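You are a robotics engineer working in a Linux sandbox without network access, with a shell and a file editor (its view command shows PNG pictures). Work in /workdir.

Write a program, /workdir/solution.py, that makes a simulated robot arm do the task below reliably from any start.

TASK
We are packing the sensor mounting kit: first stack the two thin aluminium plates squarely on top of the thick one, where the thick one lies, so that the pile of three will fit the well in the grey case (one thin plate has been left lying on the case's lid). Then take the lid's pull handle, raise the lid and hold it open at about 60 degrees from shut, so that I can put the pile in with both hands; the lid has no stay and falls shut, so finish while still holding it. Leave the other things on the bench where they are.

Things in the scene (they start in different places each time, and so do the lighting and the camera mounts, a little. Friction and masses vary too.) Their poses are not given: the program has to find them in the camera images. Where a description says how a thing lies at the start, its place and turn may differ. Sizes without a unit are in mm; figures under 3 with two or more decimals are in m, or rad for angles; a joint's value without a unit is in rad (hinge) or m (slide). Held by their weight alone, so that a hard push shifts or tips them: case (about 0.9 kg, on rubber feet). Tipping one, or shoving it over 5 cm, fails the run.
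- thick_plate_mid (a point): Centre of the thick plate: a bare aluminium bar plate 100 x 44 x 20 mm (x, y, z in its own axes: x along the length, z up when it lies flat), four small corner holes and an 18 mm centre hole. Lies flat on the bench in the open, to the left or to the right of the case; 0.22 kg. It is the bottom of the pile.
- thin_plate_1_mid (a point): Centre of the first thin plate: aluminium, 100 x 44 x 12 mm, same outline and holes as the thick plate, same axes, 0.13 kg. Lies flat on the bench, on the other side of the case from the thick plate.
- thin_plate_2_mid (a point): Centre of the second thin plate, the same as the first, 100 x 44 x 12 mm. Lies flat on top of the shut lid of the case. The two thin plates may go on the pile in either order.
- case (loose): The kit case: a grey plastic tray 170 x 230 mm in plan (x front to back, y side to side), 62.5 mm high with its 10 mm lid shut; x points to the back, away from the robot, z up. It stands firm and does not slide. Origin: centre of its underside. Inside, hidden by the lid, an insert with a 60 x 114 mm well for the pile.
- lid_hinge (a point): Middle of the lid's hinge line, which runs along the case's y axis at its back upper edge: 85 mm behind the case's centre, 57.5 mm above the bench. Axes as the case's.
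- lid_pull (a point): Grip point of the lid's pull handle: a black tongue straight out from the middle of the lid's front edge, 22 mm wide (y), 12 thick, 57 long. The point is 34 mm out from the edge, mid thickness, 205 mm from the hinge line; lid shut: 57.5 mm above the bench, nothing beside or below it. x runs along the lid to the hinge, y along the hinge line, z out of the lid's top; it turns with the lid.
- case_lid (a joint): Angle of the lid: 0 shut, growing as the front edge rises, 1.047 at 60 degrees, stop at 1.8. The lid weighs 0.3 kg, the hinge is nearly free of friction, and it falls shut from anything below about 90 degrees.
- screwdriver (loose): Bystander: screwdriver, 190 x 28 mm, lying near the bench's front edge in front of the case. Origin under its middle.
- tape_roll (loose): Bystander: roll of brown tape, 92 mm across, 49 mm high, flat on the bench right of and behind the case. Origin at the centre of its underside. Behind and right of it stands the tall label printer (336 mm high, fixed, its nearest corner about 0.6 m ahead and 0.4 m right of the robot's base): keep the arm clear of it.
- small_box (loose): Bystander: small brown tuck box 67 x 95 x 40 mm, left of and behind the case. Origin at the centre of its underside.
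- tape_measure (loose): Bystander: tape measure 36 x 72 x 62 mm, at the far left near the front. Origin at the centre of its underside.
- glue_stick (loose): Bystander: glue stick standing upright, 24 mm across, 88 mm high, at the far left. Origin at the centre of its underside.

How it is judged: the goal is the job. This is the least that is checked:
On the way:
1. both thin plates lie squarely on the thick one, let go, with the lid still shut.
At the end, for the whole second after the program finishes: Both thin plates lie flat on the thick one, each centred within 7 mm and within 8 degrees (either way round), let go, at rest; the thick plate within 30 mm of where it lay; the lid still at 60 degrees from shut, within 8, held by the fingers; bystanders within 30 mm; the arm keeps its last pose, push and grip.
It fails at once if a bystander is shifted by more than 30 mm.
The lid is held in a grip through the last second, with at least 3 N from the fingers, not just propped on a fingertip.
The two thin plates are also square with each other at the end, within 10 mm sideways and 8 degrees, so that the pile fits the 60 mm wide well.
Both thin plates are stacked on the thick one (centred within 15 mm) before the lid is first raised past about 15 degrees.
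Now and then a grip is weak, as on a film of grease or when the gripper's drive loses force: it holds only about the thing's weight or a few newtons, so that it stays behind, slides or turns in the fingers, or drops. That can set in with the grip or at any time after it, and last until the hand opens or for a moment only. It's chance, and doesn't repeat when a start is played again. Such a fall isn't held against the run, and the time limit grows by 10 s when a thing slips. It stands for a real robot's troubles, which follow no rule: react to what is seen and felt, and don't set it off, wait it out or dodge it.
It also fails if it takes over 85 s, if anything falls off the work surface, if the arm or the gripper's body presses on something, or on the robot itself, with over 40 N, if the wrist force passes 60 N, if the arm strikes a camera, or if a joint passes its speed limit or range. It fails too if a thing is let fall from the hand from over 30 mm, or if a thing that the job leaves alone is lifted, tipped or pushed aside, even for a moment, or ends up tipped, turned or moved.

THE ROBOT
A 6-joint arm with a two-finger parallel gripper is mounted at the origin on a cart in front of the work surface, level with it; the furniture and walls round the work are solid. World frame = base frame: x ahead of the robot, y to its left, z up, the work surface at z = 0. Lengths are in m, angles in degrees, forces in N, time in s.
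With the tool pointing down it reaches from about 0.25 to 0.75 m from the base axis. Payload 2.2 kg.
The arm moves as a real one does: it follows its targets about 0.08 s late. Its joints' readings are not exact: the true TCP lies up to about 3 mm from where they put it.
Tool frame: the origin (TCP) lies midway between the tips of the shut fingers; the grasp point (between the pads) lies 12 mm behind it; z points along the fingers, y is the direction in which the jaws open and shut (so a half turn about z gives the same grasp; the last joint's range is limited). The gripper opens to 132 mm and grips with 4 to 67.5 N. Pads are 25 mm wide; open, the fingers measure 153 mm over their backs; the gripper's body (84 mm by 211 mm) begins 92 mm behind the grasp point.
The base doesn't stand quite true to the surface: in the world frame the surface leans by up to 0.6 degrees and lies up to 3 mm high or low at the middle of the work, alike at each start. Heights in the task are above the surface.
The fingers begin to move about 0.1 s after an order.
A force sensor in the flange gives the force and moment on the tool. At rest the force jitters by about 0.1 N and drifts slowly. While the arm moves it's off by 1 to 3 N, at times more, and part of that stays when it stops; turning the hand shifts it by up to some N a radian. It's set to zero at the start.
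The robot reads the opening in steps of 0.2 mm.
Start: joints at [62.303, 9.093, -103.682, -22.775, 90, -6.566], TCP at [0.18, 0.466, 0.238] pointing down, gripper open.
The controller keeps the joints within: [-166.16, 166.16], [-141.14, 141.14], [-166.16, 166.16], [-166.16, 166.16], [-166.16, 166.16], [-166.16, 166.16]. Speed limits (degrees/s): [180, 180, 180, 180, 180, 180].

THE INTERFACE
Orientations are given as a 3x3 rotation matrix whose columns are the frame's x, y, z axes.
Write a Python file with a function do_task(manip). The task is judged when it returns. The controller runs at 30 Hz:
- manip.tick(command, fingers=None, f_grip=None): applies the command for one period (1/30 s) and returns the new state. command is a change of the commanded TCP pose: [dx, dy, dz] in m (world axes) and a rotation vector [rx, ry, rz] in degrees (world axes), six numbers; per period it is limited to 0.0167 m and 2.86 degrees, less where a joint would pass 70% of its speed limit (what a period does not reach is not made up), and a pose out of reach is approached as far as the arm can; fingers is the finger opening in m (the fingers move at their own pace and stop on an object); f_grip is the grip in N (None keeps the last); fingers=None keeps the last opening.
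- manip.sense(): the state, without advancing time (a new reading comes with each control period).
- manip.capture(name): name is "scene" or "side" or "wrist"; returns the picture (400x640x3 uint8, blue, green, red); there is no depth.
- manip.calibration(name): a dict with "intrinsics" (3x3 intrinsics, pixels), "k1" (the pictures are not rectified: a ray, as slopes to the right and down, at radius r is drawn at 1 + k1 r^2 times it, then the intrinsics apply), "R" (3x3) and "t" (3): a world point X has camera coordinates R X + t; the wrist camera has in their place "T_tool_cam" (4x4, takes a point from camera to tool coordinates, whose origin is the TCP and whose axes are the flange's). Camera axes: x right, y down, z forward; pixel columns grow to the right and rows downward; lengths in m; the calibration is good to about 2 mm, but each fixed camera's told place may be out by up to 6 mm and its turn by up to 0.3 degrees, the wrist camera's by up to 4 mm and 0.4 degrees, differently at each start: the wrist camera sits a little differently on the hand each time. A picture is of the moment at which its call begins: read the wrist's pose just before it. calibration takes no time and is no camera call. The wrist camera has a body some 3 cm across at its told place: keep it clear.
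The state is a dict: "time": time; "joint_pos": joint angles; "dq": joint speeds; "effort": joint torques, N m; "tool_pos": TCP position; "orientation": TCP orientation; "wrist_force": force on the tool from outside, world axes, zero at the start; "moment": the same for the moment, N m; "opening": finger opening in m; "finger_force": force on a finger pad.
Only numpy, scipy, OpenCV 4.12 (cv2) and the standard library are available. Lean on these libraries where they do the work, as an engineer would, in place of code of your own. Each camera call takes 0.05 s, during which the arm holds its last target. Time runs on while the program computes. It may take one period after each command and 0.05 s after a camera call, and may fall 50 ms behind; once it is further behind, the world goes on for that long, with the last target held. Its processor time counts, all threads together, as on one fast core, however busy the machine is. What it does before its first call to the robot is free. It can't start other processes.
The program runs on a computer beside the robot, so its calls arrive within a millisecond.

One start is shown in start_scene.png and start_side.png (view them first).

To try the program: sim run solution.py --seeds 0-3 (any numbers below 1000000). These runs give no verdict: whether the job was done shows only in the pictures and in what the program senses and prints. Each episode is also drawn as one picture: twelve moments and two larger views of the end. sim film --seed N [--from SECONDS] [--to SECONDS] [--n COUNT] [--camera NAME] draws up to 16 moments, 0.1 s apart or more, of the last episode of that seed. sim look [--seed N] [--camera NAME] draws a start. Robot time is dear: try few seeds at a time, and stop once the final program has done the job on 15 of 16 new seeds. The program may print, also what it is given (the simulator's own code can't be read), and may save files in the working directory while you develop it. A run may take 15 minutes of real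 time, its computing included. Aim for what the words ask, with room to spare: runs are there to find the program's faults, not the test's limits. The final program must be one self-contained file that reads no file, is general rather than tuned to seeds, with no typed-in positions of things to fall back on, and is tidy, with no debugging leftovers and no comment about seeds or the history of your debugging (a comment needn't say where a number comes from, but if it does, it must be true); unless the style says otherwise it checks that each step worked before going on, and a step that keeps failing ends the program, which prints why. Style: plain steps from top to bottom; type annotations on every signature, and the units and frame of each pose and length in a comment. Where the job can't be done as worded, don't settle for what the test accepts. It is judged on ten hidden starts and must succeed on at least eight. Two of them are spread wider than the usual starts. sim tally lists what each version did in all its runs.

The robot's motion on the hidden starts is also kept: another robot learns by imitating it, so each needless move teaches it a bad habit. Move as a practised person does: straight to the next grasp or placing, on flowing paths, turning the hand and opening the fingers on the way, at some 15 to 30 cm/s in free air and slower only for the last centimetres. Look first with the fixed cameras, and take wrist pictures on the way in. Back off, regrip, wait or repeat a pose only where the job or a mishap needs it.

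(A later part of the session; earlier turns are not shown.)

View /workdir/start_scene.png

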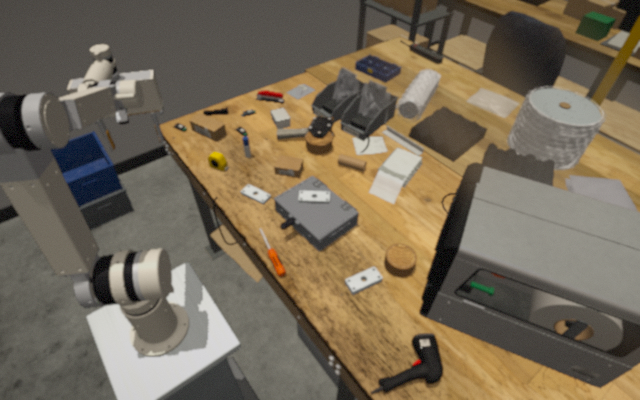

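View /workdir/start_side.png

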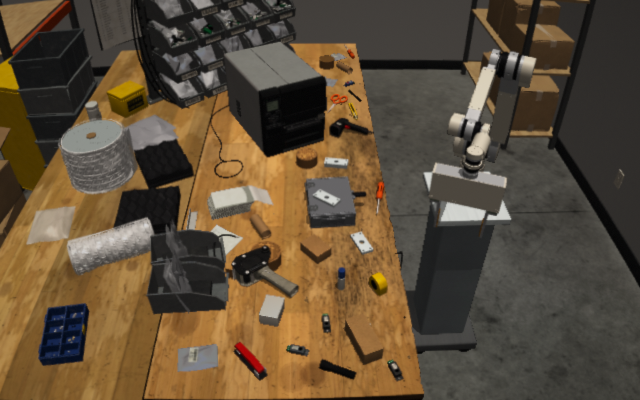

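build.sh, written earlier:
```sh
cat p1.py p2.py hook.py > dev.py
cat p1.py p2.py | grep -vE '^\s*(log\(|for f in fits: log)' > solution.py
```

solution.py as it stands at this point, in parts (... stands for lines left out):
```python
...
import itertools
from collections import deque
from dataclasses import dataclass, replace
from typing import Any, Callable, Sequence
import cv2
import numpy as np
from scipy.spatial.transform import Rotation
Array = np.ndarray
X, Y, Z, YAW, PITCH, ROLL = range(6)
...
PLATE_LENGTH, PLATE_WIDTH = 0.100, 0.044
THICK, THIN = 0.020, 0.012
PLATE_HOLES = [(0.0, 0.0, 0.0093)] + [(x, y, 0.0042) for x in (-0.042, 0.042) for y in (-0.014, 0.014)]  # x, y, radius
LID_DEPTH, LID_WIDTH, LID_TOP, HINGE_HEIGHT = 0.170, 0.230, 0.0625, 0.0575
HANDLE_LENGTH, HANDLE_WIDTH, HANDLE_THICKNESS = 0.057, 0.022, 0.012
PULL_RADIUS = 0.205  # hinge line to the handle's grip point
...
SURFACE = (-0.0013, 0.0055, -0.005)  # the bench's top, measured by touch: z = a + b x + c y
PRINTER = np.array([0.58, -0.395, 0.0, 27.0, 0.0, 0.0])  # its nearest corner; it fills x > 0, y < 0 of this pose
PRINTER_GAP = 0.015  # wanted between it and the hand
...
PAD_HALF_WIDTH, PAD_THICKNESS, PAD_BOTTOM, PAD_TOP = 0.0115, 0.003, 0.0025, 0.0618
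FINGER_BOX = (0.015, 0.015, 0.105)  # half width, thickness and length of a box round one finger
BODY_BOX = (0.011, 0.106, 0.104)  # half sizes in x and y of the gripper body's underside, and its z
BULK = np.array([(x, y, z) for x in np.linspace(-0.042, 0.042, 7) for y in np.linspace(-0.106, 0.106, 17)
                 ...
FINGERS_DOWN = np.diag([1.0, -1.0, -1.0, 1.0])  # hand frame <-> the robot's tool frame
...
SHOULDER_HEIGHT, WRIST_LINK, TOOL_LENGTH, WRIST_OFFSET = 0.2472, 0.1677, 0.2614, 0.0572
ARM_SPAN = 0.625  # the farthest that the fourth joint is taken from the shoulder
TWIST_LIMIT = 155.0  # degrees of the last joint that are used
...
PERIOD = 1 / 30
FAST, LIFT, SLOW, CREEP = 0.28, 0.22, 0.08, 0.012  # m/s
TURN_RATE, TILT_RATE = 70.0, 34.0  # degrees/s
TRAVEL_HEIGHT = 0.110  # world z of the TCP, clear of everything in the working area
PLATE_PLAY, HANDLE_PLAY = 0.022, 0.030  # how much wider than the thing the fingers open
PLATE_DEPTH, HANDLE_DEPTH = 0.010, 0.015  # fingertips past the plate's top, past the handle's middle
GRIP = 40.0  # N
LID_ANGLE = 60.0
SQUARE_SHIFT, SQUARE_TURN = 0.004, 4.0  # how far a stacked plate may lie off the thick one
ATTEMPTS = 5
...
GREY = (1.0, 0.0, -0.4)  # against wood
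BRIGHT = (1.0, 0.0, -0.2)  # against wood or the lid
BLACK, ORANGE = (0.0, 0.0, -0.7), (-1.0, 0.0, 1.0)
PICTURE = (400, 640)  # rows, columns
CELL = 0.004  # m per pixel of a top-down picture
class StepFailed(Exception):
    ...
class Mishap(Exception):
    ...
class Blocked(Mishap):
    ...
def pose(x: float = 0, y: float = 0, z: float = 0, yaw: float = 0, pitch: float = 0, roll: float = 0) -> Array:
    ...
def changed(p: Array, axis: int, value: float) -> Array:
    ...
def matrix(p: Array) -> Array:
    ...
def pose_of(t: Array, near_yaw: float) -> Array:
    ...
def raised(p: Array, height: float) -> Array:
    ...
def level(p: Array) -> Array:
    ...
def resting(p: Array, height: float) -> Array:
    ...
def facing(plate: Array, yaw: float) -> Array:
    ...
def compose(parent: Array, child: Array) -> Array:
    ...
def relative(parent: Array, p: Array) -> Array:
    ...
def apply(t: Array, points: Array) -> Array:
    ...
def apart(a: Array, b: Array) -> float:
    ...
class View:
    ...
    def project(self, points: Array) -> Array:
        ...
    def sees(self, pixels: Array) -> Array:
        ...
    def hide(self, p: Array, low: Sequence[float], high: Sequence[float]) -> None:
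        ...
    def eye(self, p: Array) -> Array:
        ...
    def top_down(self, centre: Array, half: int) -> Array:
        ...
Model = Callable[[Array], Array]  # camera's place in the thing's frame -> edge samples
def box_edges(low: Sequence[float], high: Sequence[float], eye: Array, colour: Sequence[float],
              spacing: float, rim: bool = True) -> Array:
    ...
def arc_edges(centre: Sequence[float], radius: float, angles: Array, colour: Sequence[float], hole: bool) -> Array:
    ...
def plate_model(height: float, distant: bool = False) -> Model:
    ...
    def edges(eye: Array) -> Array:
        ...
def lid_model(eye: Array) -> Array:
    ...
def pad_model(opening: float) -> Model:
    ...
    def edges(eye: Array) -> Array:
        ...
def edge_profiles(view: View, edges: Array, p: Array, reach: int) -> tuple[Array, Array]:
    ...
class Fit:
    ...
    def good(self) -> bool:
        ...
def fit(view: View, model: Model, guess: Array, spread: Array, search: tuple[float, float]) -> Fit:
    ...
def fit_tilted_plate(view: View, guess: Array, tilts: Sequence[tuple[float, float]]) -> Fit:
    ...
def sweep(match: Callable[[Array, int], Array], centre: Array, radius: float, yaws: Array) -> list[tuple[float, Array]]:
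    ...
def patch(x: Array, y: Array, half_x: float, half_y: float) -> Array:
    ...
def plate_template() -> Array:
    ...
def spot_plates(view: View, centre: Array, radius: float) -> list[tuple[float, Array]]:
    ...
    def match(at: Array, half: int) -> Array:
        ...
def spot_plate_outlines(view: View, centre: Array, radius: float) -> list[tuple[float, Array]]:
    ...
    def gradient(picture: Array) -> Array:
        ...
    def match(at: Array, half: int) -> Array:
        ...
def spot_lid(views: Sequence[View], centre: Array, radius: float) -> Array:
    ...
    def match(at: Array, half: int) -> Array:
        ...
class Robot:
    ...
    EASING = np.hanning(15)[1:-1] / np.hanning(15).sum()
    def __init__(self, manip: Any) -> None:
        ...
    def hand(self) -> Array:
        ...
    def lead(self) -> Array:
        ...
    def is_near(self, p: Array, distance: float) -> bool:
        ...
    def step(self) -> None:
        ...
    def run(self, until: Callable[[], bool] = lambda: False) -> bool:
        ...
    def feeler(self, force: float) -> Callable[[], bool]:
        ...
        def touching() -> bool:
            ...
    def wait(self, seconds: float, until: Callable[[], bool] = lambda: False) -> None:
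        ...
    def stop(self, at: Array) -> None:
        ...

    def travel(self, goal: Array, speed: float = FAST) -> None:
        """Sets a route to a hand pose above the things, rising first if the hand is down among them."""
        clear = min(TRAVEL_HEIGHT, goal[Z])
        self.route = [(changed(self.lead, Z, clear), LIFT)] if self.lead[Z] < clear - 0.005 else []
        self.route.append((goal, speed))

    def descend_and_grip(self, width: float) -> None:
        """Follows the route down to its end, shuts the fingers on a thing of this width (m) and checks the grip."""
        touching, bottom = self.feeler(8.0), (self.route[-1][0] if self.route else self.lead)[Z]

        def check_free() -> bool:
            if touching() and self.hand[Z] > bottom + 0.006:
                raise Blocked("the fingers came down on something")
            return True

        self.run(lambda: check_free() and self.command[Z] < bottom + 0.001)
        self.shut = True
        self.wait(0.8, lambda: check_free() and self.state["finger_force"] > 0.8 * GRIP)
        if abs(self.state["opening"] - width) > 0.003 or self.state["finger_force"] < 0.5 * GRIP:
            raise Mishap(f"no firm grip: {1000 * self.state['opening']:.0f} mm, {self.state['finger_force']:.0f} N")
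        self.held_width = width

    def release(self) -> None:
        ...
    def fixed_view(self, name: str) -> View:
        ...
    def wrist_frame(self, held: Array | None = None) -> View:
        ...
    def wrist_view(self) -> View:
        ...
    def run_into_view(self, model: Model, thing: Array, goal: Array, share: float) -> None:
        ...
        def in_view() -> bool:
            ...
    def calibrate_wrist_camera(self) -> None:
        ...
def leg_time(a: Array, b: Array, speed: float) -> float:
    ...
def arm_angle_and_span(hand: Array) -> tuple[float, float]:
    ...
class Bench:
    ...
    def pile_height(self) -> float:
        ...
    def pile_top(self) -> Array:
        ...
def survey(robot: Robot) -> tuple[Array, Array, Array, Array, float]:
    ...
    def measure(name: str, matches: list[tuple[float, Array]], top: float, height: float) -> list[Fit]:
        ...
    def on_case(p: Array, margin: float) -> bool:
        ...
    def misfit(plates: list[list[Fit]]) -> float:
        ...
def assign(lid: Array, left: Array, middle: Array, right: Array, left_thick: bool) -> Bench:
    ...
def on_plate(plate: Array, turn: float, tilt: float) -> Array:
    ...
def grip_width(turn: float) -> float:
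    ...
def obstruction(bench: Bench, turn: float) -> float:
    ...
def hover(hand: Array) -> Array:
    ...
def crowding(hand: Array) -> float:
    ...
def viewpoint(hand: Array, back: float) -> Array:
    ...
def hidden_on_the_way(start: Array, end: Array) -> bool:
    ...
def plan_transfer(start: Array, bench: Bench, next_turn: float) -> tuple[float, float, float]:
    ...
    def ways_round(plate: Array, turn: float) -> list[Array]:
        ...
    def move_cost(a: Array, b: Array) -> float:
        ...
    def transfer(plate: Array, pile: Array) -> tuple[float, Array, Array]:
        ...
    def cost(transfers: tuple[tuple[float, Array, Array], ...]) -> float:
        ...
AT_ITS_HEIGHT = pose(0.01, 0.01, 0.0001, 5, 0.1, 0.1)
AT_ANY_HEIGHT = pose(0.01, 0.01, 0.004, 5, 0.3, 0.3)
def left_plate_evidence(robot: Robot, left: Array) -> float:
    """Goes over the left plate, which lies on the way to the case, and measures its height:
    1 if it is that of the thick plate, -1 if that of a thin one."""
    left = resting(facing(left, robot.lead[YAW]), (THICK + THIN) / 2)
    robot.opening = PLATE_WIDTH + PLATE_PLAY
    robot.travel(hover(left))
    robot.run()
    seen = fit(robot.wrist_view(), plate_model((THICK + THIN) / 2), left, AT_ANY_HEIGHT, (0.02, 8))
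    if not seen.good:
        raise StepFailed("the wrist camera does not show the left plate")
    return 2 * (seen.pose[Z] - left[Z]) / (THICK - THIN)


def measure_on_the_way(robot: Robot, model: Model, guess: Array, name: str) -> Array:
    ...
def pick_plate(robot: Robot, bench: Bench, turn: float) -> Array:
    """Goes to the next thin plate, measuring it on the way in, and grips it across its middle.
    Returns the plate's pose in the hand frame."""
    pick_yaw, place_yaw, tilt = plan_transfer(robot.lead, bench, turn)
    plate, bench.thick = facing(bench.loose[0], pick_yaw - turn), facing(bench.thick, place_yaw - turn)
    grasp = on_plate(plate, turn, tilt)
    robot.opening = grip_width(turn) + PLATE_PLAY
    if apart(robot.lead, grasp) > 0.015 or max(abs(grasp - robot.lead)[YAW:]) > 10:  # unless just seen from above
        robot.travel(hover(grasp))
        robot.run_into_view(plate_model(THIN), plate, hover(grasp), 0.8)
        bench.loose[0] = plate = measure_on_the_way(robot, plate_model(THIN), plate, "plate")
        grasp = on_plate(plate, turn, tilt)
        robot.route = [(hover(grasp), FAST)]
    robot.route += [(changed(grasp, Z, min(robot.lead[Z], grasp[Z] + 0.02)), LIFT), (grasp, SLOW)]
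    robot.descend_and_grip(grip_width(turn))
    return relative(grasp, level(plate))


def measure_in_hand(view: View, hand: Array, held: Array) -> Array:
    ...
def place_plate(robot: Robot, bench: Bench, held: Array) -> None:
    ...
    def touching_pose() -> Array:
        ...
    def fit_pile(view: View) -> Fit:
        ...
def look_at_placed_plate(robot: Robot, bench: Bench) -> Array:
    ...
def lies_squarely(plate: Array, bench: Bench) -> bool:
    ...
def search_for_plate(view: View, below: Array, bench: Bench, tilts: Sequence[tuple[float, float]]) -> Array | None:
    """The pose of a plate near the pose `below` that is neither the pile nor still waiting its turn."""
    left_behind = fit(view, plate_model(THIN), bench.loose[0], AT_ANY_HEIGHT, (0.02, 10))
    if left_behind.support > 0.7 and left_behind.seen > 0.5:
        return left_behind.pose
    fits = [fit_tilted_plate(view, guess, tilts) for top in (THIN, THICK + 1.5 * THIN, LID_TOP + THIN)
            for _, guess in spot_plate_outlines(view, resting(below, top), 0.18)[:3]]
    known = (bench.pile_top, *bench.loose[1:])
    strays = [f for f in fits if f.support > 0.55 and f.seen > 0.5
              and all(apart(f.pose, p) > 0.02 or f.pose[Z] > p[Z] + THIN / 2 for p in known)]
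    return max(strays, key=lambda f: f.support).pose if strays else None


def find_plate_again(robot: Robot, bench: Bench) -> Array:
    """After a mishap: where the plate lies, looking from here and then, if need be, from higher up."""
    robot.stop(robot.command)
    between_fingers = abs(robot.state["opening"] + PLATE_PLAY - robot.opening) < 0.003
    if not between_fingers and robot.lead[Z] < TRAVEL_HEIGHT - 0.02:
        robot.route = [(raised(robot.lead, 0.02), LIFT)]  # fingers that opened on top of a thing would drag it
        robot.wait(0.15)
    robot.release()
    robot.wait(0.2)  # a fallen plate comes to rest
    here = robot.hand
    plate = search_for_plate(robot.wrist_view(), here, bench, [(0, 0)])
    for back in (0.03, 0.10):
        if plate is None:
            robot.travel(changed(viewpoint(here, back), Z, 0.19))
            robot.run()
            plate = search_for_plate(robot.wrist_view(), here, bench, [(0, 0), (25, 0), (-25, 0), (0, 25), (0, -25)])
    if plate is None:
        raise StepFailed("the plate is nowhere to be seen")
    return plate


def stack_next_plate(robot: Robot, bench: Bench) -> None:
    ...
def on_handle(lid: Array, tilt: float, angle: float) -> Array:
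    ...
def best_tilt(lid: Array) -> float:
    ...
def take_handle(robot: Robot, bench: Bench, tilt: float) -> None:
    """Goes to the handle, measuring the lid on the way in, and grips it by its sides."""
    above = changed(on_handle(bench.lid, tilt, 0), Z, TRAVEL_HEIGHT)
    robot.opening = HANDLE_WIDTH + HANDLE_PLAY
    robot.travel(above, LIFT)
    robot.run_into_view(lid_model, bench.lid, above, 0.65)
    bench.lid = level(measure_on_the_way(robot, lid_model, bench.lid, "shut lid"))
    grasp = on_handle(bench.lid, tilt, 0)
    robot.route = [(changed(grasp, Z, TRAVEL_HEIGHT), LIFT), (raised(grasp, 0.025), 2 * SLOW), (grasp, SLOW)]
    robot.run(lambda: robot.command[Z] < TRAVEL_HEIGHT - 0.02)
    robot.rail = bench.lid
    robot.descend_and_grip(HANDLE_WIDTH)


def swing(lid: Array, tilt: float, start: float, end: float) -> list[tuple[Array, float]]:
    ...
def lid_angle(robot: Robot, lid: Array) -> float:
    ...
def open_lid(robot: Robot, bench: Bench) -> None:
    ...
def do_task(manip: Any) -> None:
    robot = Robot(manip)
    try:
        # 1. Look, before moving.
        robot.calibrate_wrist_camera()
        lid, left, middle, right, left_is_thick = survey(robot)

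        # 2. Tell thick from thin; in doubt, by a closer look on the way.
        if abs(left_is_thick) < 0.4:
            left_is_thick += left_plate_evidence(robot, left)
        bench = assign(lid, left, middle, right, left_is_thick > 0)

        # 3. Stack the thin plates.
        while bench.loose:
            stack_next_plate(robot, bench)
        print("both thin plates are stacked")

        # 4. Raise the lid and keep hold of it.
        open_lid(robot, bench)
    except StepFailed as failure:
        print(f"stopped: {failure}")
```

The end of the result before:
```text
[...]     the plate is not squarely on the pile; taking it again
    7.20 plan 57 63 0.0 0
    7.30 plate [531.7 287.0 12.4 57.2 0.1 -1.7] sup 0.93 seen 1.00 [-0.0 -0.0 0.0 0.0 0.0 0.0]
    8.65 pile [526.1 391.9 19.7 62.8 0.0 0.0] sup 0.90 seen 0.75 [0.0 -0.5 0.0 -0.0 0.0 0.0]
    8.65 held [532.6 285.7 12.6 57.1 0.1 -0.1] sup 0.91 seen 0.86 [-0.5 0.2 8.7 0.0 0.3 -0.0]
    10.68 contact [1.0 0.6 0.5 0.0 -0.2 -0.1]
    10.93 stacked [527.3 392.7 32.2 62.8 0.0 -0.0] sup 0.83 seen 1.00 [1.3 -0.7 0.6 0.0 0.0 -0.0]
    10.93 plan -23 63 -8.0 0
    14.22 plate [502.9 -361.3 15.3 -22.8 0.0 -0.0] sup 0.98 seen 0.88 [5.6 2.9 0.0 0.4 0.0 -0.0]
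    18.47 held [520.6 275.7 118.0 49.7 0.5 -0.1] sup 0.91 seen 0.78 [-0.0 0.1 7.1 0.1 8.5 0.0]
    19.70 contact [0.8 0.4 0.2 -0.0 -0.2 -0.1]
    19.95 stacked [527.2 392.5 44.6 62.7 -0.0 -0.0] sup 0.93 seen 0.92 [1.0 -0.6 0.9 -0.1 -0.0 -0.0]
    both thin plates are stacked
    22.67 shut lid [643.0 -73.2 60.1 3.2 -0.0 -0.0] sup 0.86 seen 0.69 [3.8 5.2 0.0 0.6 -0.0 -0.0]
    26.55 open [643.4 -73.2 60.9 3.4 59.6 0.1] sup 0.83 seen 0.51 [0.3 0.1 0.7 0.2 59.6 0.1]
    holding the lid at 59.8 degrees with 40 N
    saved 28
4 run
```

```bash
cd /workdir; python3 - <<'E'
s=open('p2.py').read()
def rep(a,b):
    global s
    assert s.count(a)==1,a
    s=s.replace(a,b)
rep('''    def descend_and_grip''','''    def set_opening(self, opening: float) -> None:
        """Sets the open fingers' width (m) on the way; it narrows only once they are above the things."""
        if opening < self.opening:
            self.run(lambda: self.hand[Z] > TRAVEL_HEIGHT - 0.03)
        self.opening = opening

    def descend_and_grip''')
rep('''    robot.opening = PLATE_WIDTH + PLATE_PLAY
    robot.travel(hover(left))
''','''    robot.travel(hover(left))
    robot.set_opening(PLATE_WIDTH + PLATE_PLAY)
''')
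rep('''    robot.opening = grip_width(turn) + PLATE_PLAY
    if apart(robot.lead, grasp) > 0.015 or max(abs(grasp - robot.lead)[YAW:]) > 10:  # unless just seen from above
        robot.travel(hover(grasp))
''','''    opening = grip_width(turn) + PLATE_PLAY
    in_place = apart(robot.lead, grasp) < 0.015 and max(abs(grasp - robot.lead)[YAW:]) < 10 and opening == robot.opening
    if not in_place:  # as it is only for a regrip, with the plate freshly measured
        robot.travel(hover(grasp))
        robot.set_opening(opening)
''')
rep('''    robot.opening = HANDLE_WIDTH + HANDLE_PLAY
    robot.travel(above, LIFT)
''','''    robot.travel(above, LIFT)
    robot.set_opening(HANDLE_WIDTH + HANDLE_PLAY)
''')
rep("for top in (THIN, THICK + 1.5 * THIN, LID_TOP + THIN)","for top in (THIN, bench.pile_height + THIN, LID_TOP + THIN)")
a=s.index("    known = (bench.pile_top, *bench.loose[1:])\n    strays"); b=s.index("def find_plate_again")
s=s[:a]+'''    plates: list[Array] = []  # one plate also fits, less well, at other heights along its line of sight
    for found in sorted(fits, key=lambda f: -f.support):
        pixels = view.project(np.array([p[:3] for p in (found.pose, *plates)]))
        if found.support > 0.55 and found.seen > 0.5 and all(np.linalg.norm(pixels[1:] - pixels[0], axis=1) > 25):
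            plates.append(found.pose)
    known = (bench.pile_top, *bench.loose[1:])
    strays = [p for p in plates if all(apart(p, other) > 0.02 or p[Z] > other[Z] + THIN / 2 for other in known)]
    return strays[0] if strays else None


'''+s[b:]
rep("if abs(left_is_thick) < 0.4:","if -0.5 < left_is_thick < 0.2:")
rep("left_is_thick += left_plate_evidence(robot, left)","left_is_thick = left_plate_evidence(robot, left)")
open('p2.py','w').write(s)
E
sh build.sh; (cat dev.py; echo "PLANS=[{1:1.3,4:0.6}]"; cat inj.py) > devi.py; sim run devi.py --seeds 31 | grep -v picture; (cat dev.py; echo "PLANS=[{2:1.0},{2:1.8},{1:0.9},{2:2.4},{1:1.6}]"; cat inj.py) > devi.py; sim run devi.py --seeds 32-33 | grep -v picture
```

```text
seed 31: ran (25.18 s, 0.18 s of it while the program computed)
  peaks (forces smoothed over 0.04 s; joint_speed as a share of its limit): {'wrist_N': 7.05, 'joint_speed': 0.54}
  printed:
    0.33 survey [647.8 -31.3 59.9 13.3 0.0 0.0] [595.7 189.6 12.0 96.9 0.0 -0.0] [547.0 -5.2 74.5 74.2 -0.0 -0.0] [434.9 -284.3 20.0 72.8 0.0 -0.0] -0.7404802534709627
    0.33 plan 97 73 0.0 0
    inject {1: 1.3, 4: 0.6}
    2.32 plate [601.1 195.3 13.0 97.7 0.0 -0.0] sup 0.91 seen 0.85 [5.4 5.7 0.0 0.8 0.0 -0.0]
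    plate: it slipped out of the fingers
    4.60   behind [618.8 197.4 13.7 98.6 0.1 -0.0] sup 0.86 seen 1.00
    the plate is not squarely on the pile; taking it again
    4.60 plan 99 73 0.0 0
    4.65 plate [618.8 197.4 13.7 98.6 0.1 -0.0] sup 0.86 seen 1.00 [-0.0 0.0 0.0 0.0 0.0 -0.0]
    8.83 pile [440.0 -275.0 22.5 72.5 -0.0 -0.0] sup 1.00 seen 0.49 [5.1 9.3 0.0 -0.3 -0.0 -0.0]
    8.83 held [423.8 -314.9 128.6 72.9 0.1 -0.0] sup 0.80 seen 0.78 [-1.9 0.1 7.9 -0.0 0.3 -0.0]
    10.10 contact [0.6 -0.1 0.7 -0.0 -0.1 -0.1]
    10.35 stacked [441.1 -275.1 35.5 72.5 -0.0 0.0] sup 0.83 seen 0.91 [0.3 -1.0 1.1 0.0 -0.0 0.0]
    10.35 plan 74 72 0.0 0
    11.90 plate [550.6 0.2 76.3 74.7 0.0 -0.0] sup 0.92 seen 1.00 [3.6 5.4 0.0 0.5 0.0 -0.0]
    14.02 held [482.2 -166.1 117.1 73.8 0.1 0.5] sup 0.82 seen 0.78 [-0.6 0.1 9.4 0.0 0.3 -0.0]
    15.22 contact [0.9 0.1 0.7 0.0 -0.0 -0.1]
    15.47 stacked [441.4 -275.0 47.5 72.5 0.1 0.0] sup 0.83 seen 0.92 [0.4 -1.3 1.0 -0.0 0.1 0.0]
    both thin plates are stacked
    16.98 shut lid [651.8 -24.9 59.9 13.5 -0.0 -0.0] sup 0.83 seen 0.65 [4.1 6.4 -0.0 0.2 -0.0 -0.0]
    lid: it slipped out of the fingers
    19.43 shut lid [651.8 -26.5 59.9 13.4 -0.0 -0.0] sup 0.84 seen 0.70 [-0.0 -1.5 -0.0 -0.1 -0.0 -0.0]
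    23.85 open [649.8 -26.1 60.8 13.6 59.1 -0.2] sup 0.73 seen 0.49 [-2.1 0.3 0.9 0.2 59.1 -0.2]
    holding the lid at 58.8 degrees with 40 N
    saved 32
1 run
seed 32: ran (24.02 s, 0.78 s of it while the program computed)
  peaks (forces smoothed over 0.04 s; joint_speed as a share of its limit): {'wrist_N': 6.76, 'joint_speed': 0.54}
  printed:
    0.34 survey [634.1 -78.4 60.1 2.9 0.0 0.0] [460.1 346.9 12.0 49.0 -0.0 0.0] [564.8 -66.3 74.5 133.8 0.0 -0.0] [513.7 -316.6 20.0 90.2 -0.0 0.0] -0.8397631489412971
    0.34 plan 49 -90 0.0 0
    inject {1: 1.6}
    1.69 plate [463.8 347.6 11.5 49.6 0.0 -0.0] sup 0.79 seen 0.91 [3.7 0.7 0.0 0.7 0.0 -0.0]
    plate: it slipped out of the fingers
    5.41   behind [463.8 347.6 11.5 49.6 0.0 -0.0] sup 0.00 seen 0.04
    5.99   cand [481.2 63.8 9.4 5.3 7.4 16.0] sup 0.61 seen 0.76
    5.99   cand [568.6 -67.7 77.9 134.9 1.3 2.0] sup 0.97 seen 0.74
    the plate is not squarely on the pile; taking it again
    5.99 plan -85 0 0.0 90
    6.54 plate [482.9 53.0 9.4 -176.6 -7.4 -16.0] sup 0.50 seen 1.00 [1.7 -10.7 0.0 -1.9 0.0 0.0]
    9.72 pile [519.4 -328.3 23.1 -90.1 -0.0 -0.0] sup 0.57 seen 0.86 [5.7 -11.7 -0.0 -0.3 -0.0 -0.0]
    10.41 pile [515.5 -324.6 23.1 -89.4 -0.0 -0.0] sup 0.81 seen 1.00 [1.8 -8.0 0.0 0.4 -0.0 -0.0]
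    10.41 held [482.2 -309.3 131.5 -91.1 -1.2 -0.1] sup 0.90 seen 0.86 [2.4 0.2 12.0 -90.7 -1.0 -0.0]
    11.68 contact [0.8 -0.3 0.7 -0.0 -0.2 -0.1]
    11.93 stacked [516.5 -325.1 35.4 -90.0 -0.1 -0.0] sup 0.74 seen 1.00 [0.5 1.0 0.3 -0.6 -0.1 -0.0]
    11.93 plan -46 -89 -8.0 0
    13.47 plate [567.6 -66.2 76.6 -44.1 0.0 -0.0] sup 0.49 seen 0.81 [2.9 0.1 0.0 2.1 0.0 -0.0]
    13.72 plate [568.2 -67.7 76.7 -45.2 0.0 0.0] sup 1.00 seen 1.00 [3.5 -1.4 0.0 1.0 0.0 0.0]
    15.71 held [537.1 -212.3 117.5 -70.4 -0.3 0.0] sup 0.86 seen 0.86 [1.6 0.0 6.7 -0.2 7.7 -0.0]
    16.91 contact [0.1 -0.4 0.1 -0.1 -0.1 0.0]
    17.16 stacked [515.9 -325.2 47.1 -89.5 -0.1 0.0] sup 0.88 seen 1.00 [0.7 0.4 -0.1 -0.1 -0.1 0.0]
    both thin plates are stacked
    18.84 shut lid [636.1 -79.7 60.1 3.5 0.0 -0.0] sup 0.64 seen 0.68 [2.0 -1.3 -0.0 0.6 0.0 -0.0]
    22.69 open [637.0 -79.6 60.7 3.7 59.0 -0.0] sup 0.78 seen 0.50 [0.9 0.2 0.6 0.2 59.0 -0.0]
    holding the lid at 59.3 degrees with 40 N
    saved 34
seed 33: ran (26.94 s, 0.71 s of it while the program computed)
  peaks (forces smoothed over 0.04 s; joint_speed as a share of its limit): {'wrist_N': 7.61, 'joint_speed': 0.55}
  printed:
    0.35 survey [696.8 169.4 59.2 15.8 0.0 0.0] [440.0 338.0 12.0 65.3 -0.0 -0.0] [604.1 169.9 74.5 119.2 0.0 -0.0] [427.2 -365.9 20.0 112.9 0.0 -0.0] -0.7462593196869443
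    0.35 plan 65 -67 0.0 0
    inject {2: 2.4}
    1.63 plate [442.7 339.2 11.4 66.1 0.0 -0.0] sup 0.73 seen 0.88 [2.6 1.1 0.0 0.8 0.0 -0.0]
    5.58 pile [432.2 -371.2 22.9 -66.5 -0.0 -0.0] sup 0.55 seen 0.83 [5.0 -5.2 0.0 0.6 -0.0 -0.0]
    6.20 pile [432.8 -368.9 22.9 -65.4 -0.0 -0.0] sup 0.97 seen 0.51 [5.7 -3.0 0.0 1.7 -0.0 -0.0]
    6.20 held [412.9 -327.7 129.0 -66.4 0.2 0.1] sup 0.81 seen 0.75 [-2.0 0.1 8.8 -0.2 0.3 -0.0]
    7.50 contact [0.9 -0.0 0.3 0.0 -0.2 0.0]
    7.75 stacked [433.9 -369.2 35.2 -65.4 -0.1 0.0] sup 0.83 seen 0.90 [0.8 0.8 0.3 0.1 -0.1 0.0]
    7.75 plan -61 -65 0.0 0
    10.33 plate [607.6 172.0 75.7 -60.1 -0.0 0.0] sup 0.75 seen 0.80 [3.5 2.1 -0.0 0.7 -0.0 0.0]
    13.45 held [466.8 -263.6 119.6 -63.7 -0.3 -0.1] sup 0.82 seen 0.78 [1.0 0.0 8.6 0.1 -0.2 -0.0]
    plate: it slipped out of the fingers
    14.77   behind [607.6 172.0 75.7 -60.1 -0.0 0.0] sup 0.00 seen 0.00
    15.28   cand [423.8 -370.9 12.0 130.5 -5.1 -5.1] sup 0.47 seen 0.99
    15.28   cand [423.0 -376.0 44.9 129.8 -1.7 -0.9] sup 0.78 seen 0.91
    15.28   cand [431.4 -375.9 69.9 121.1 -6.6 0.8] sup 0.41 seen 1.00
    the plate is not squarely on the pile; taking it again
    15.28 plan -50 -65 0.0 0
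    15.32 plate [423.0 -376.0 44.9 -50.2 1.7 0.9] sup 0.76 seen 0.91 [-0.0 0.0 0.0 0.0 0.0 -0.0]
    16.61 pile [432.8 -368.9 34.9 -65.4 0.0 0.0] sup 0.00 seen 0.12 [0.0 0.0 0.0 0.0 0.0 0.0]
    17.56 pile [432.8 -371.0 34.9 -59.7 -0.0 0.0] sup 0.85 seen 0.39 [-0.1 -2.1 0.0 5.7 -0.0 0.0]
    17.56 held [415.8 -341.4 127.2 -64.5 0.1 -0.1] sup 0.81 seen 0.77 [-0.4 0.1 9.7 0.1 -0.0 -0.0]
    18.82 contact [0.7 0.3 -0.3 0.0 -0.2 0.0]
    19.07 stacked [433.9 -371.3 47.4 -59.7 -0.2 -0.0] sup 0.83 seen 0.91 [0.8 0.8 0.5 -0.0 -0.2 -0.0]
    both thin plates are stacked
    21.76 shut lid [698.8 173.4 59.2 16.5 -0.1 -0.0] sup 0.71 seen 0.70 [2.1 4.0 -0.0 0.7 -0.1 -0.0]
    25.61 open [697.5 173.6 60.4 17.0 59.6 -0.1] sup 0.80 seen 0.54 [-1.3 0.3 1.2 0.5 59.6 -0.1]
    holding the lid at 59.5 degrees with 40 N
    saved 33
2 run
```

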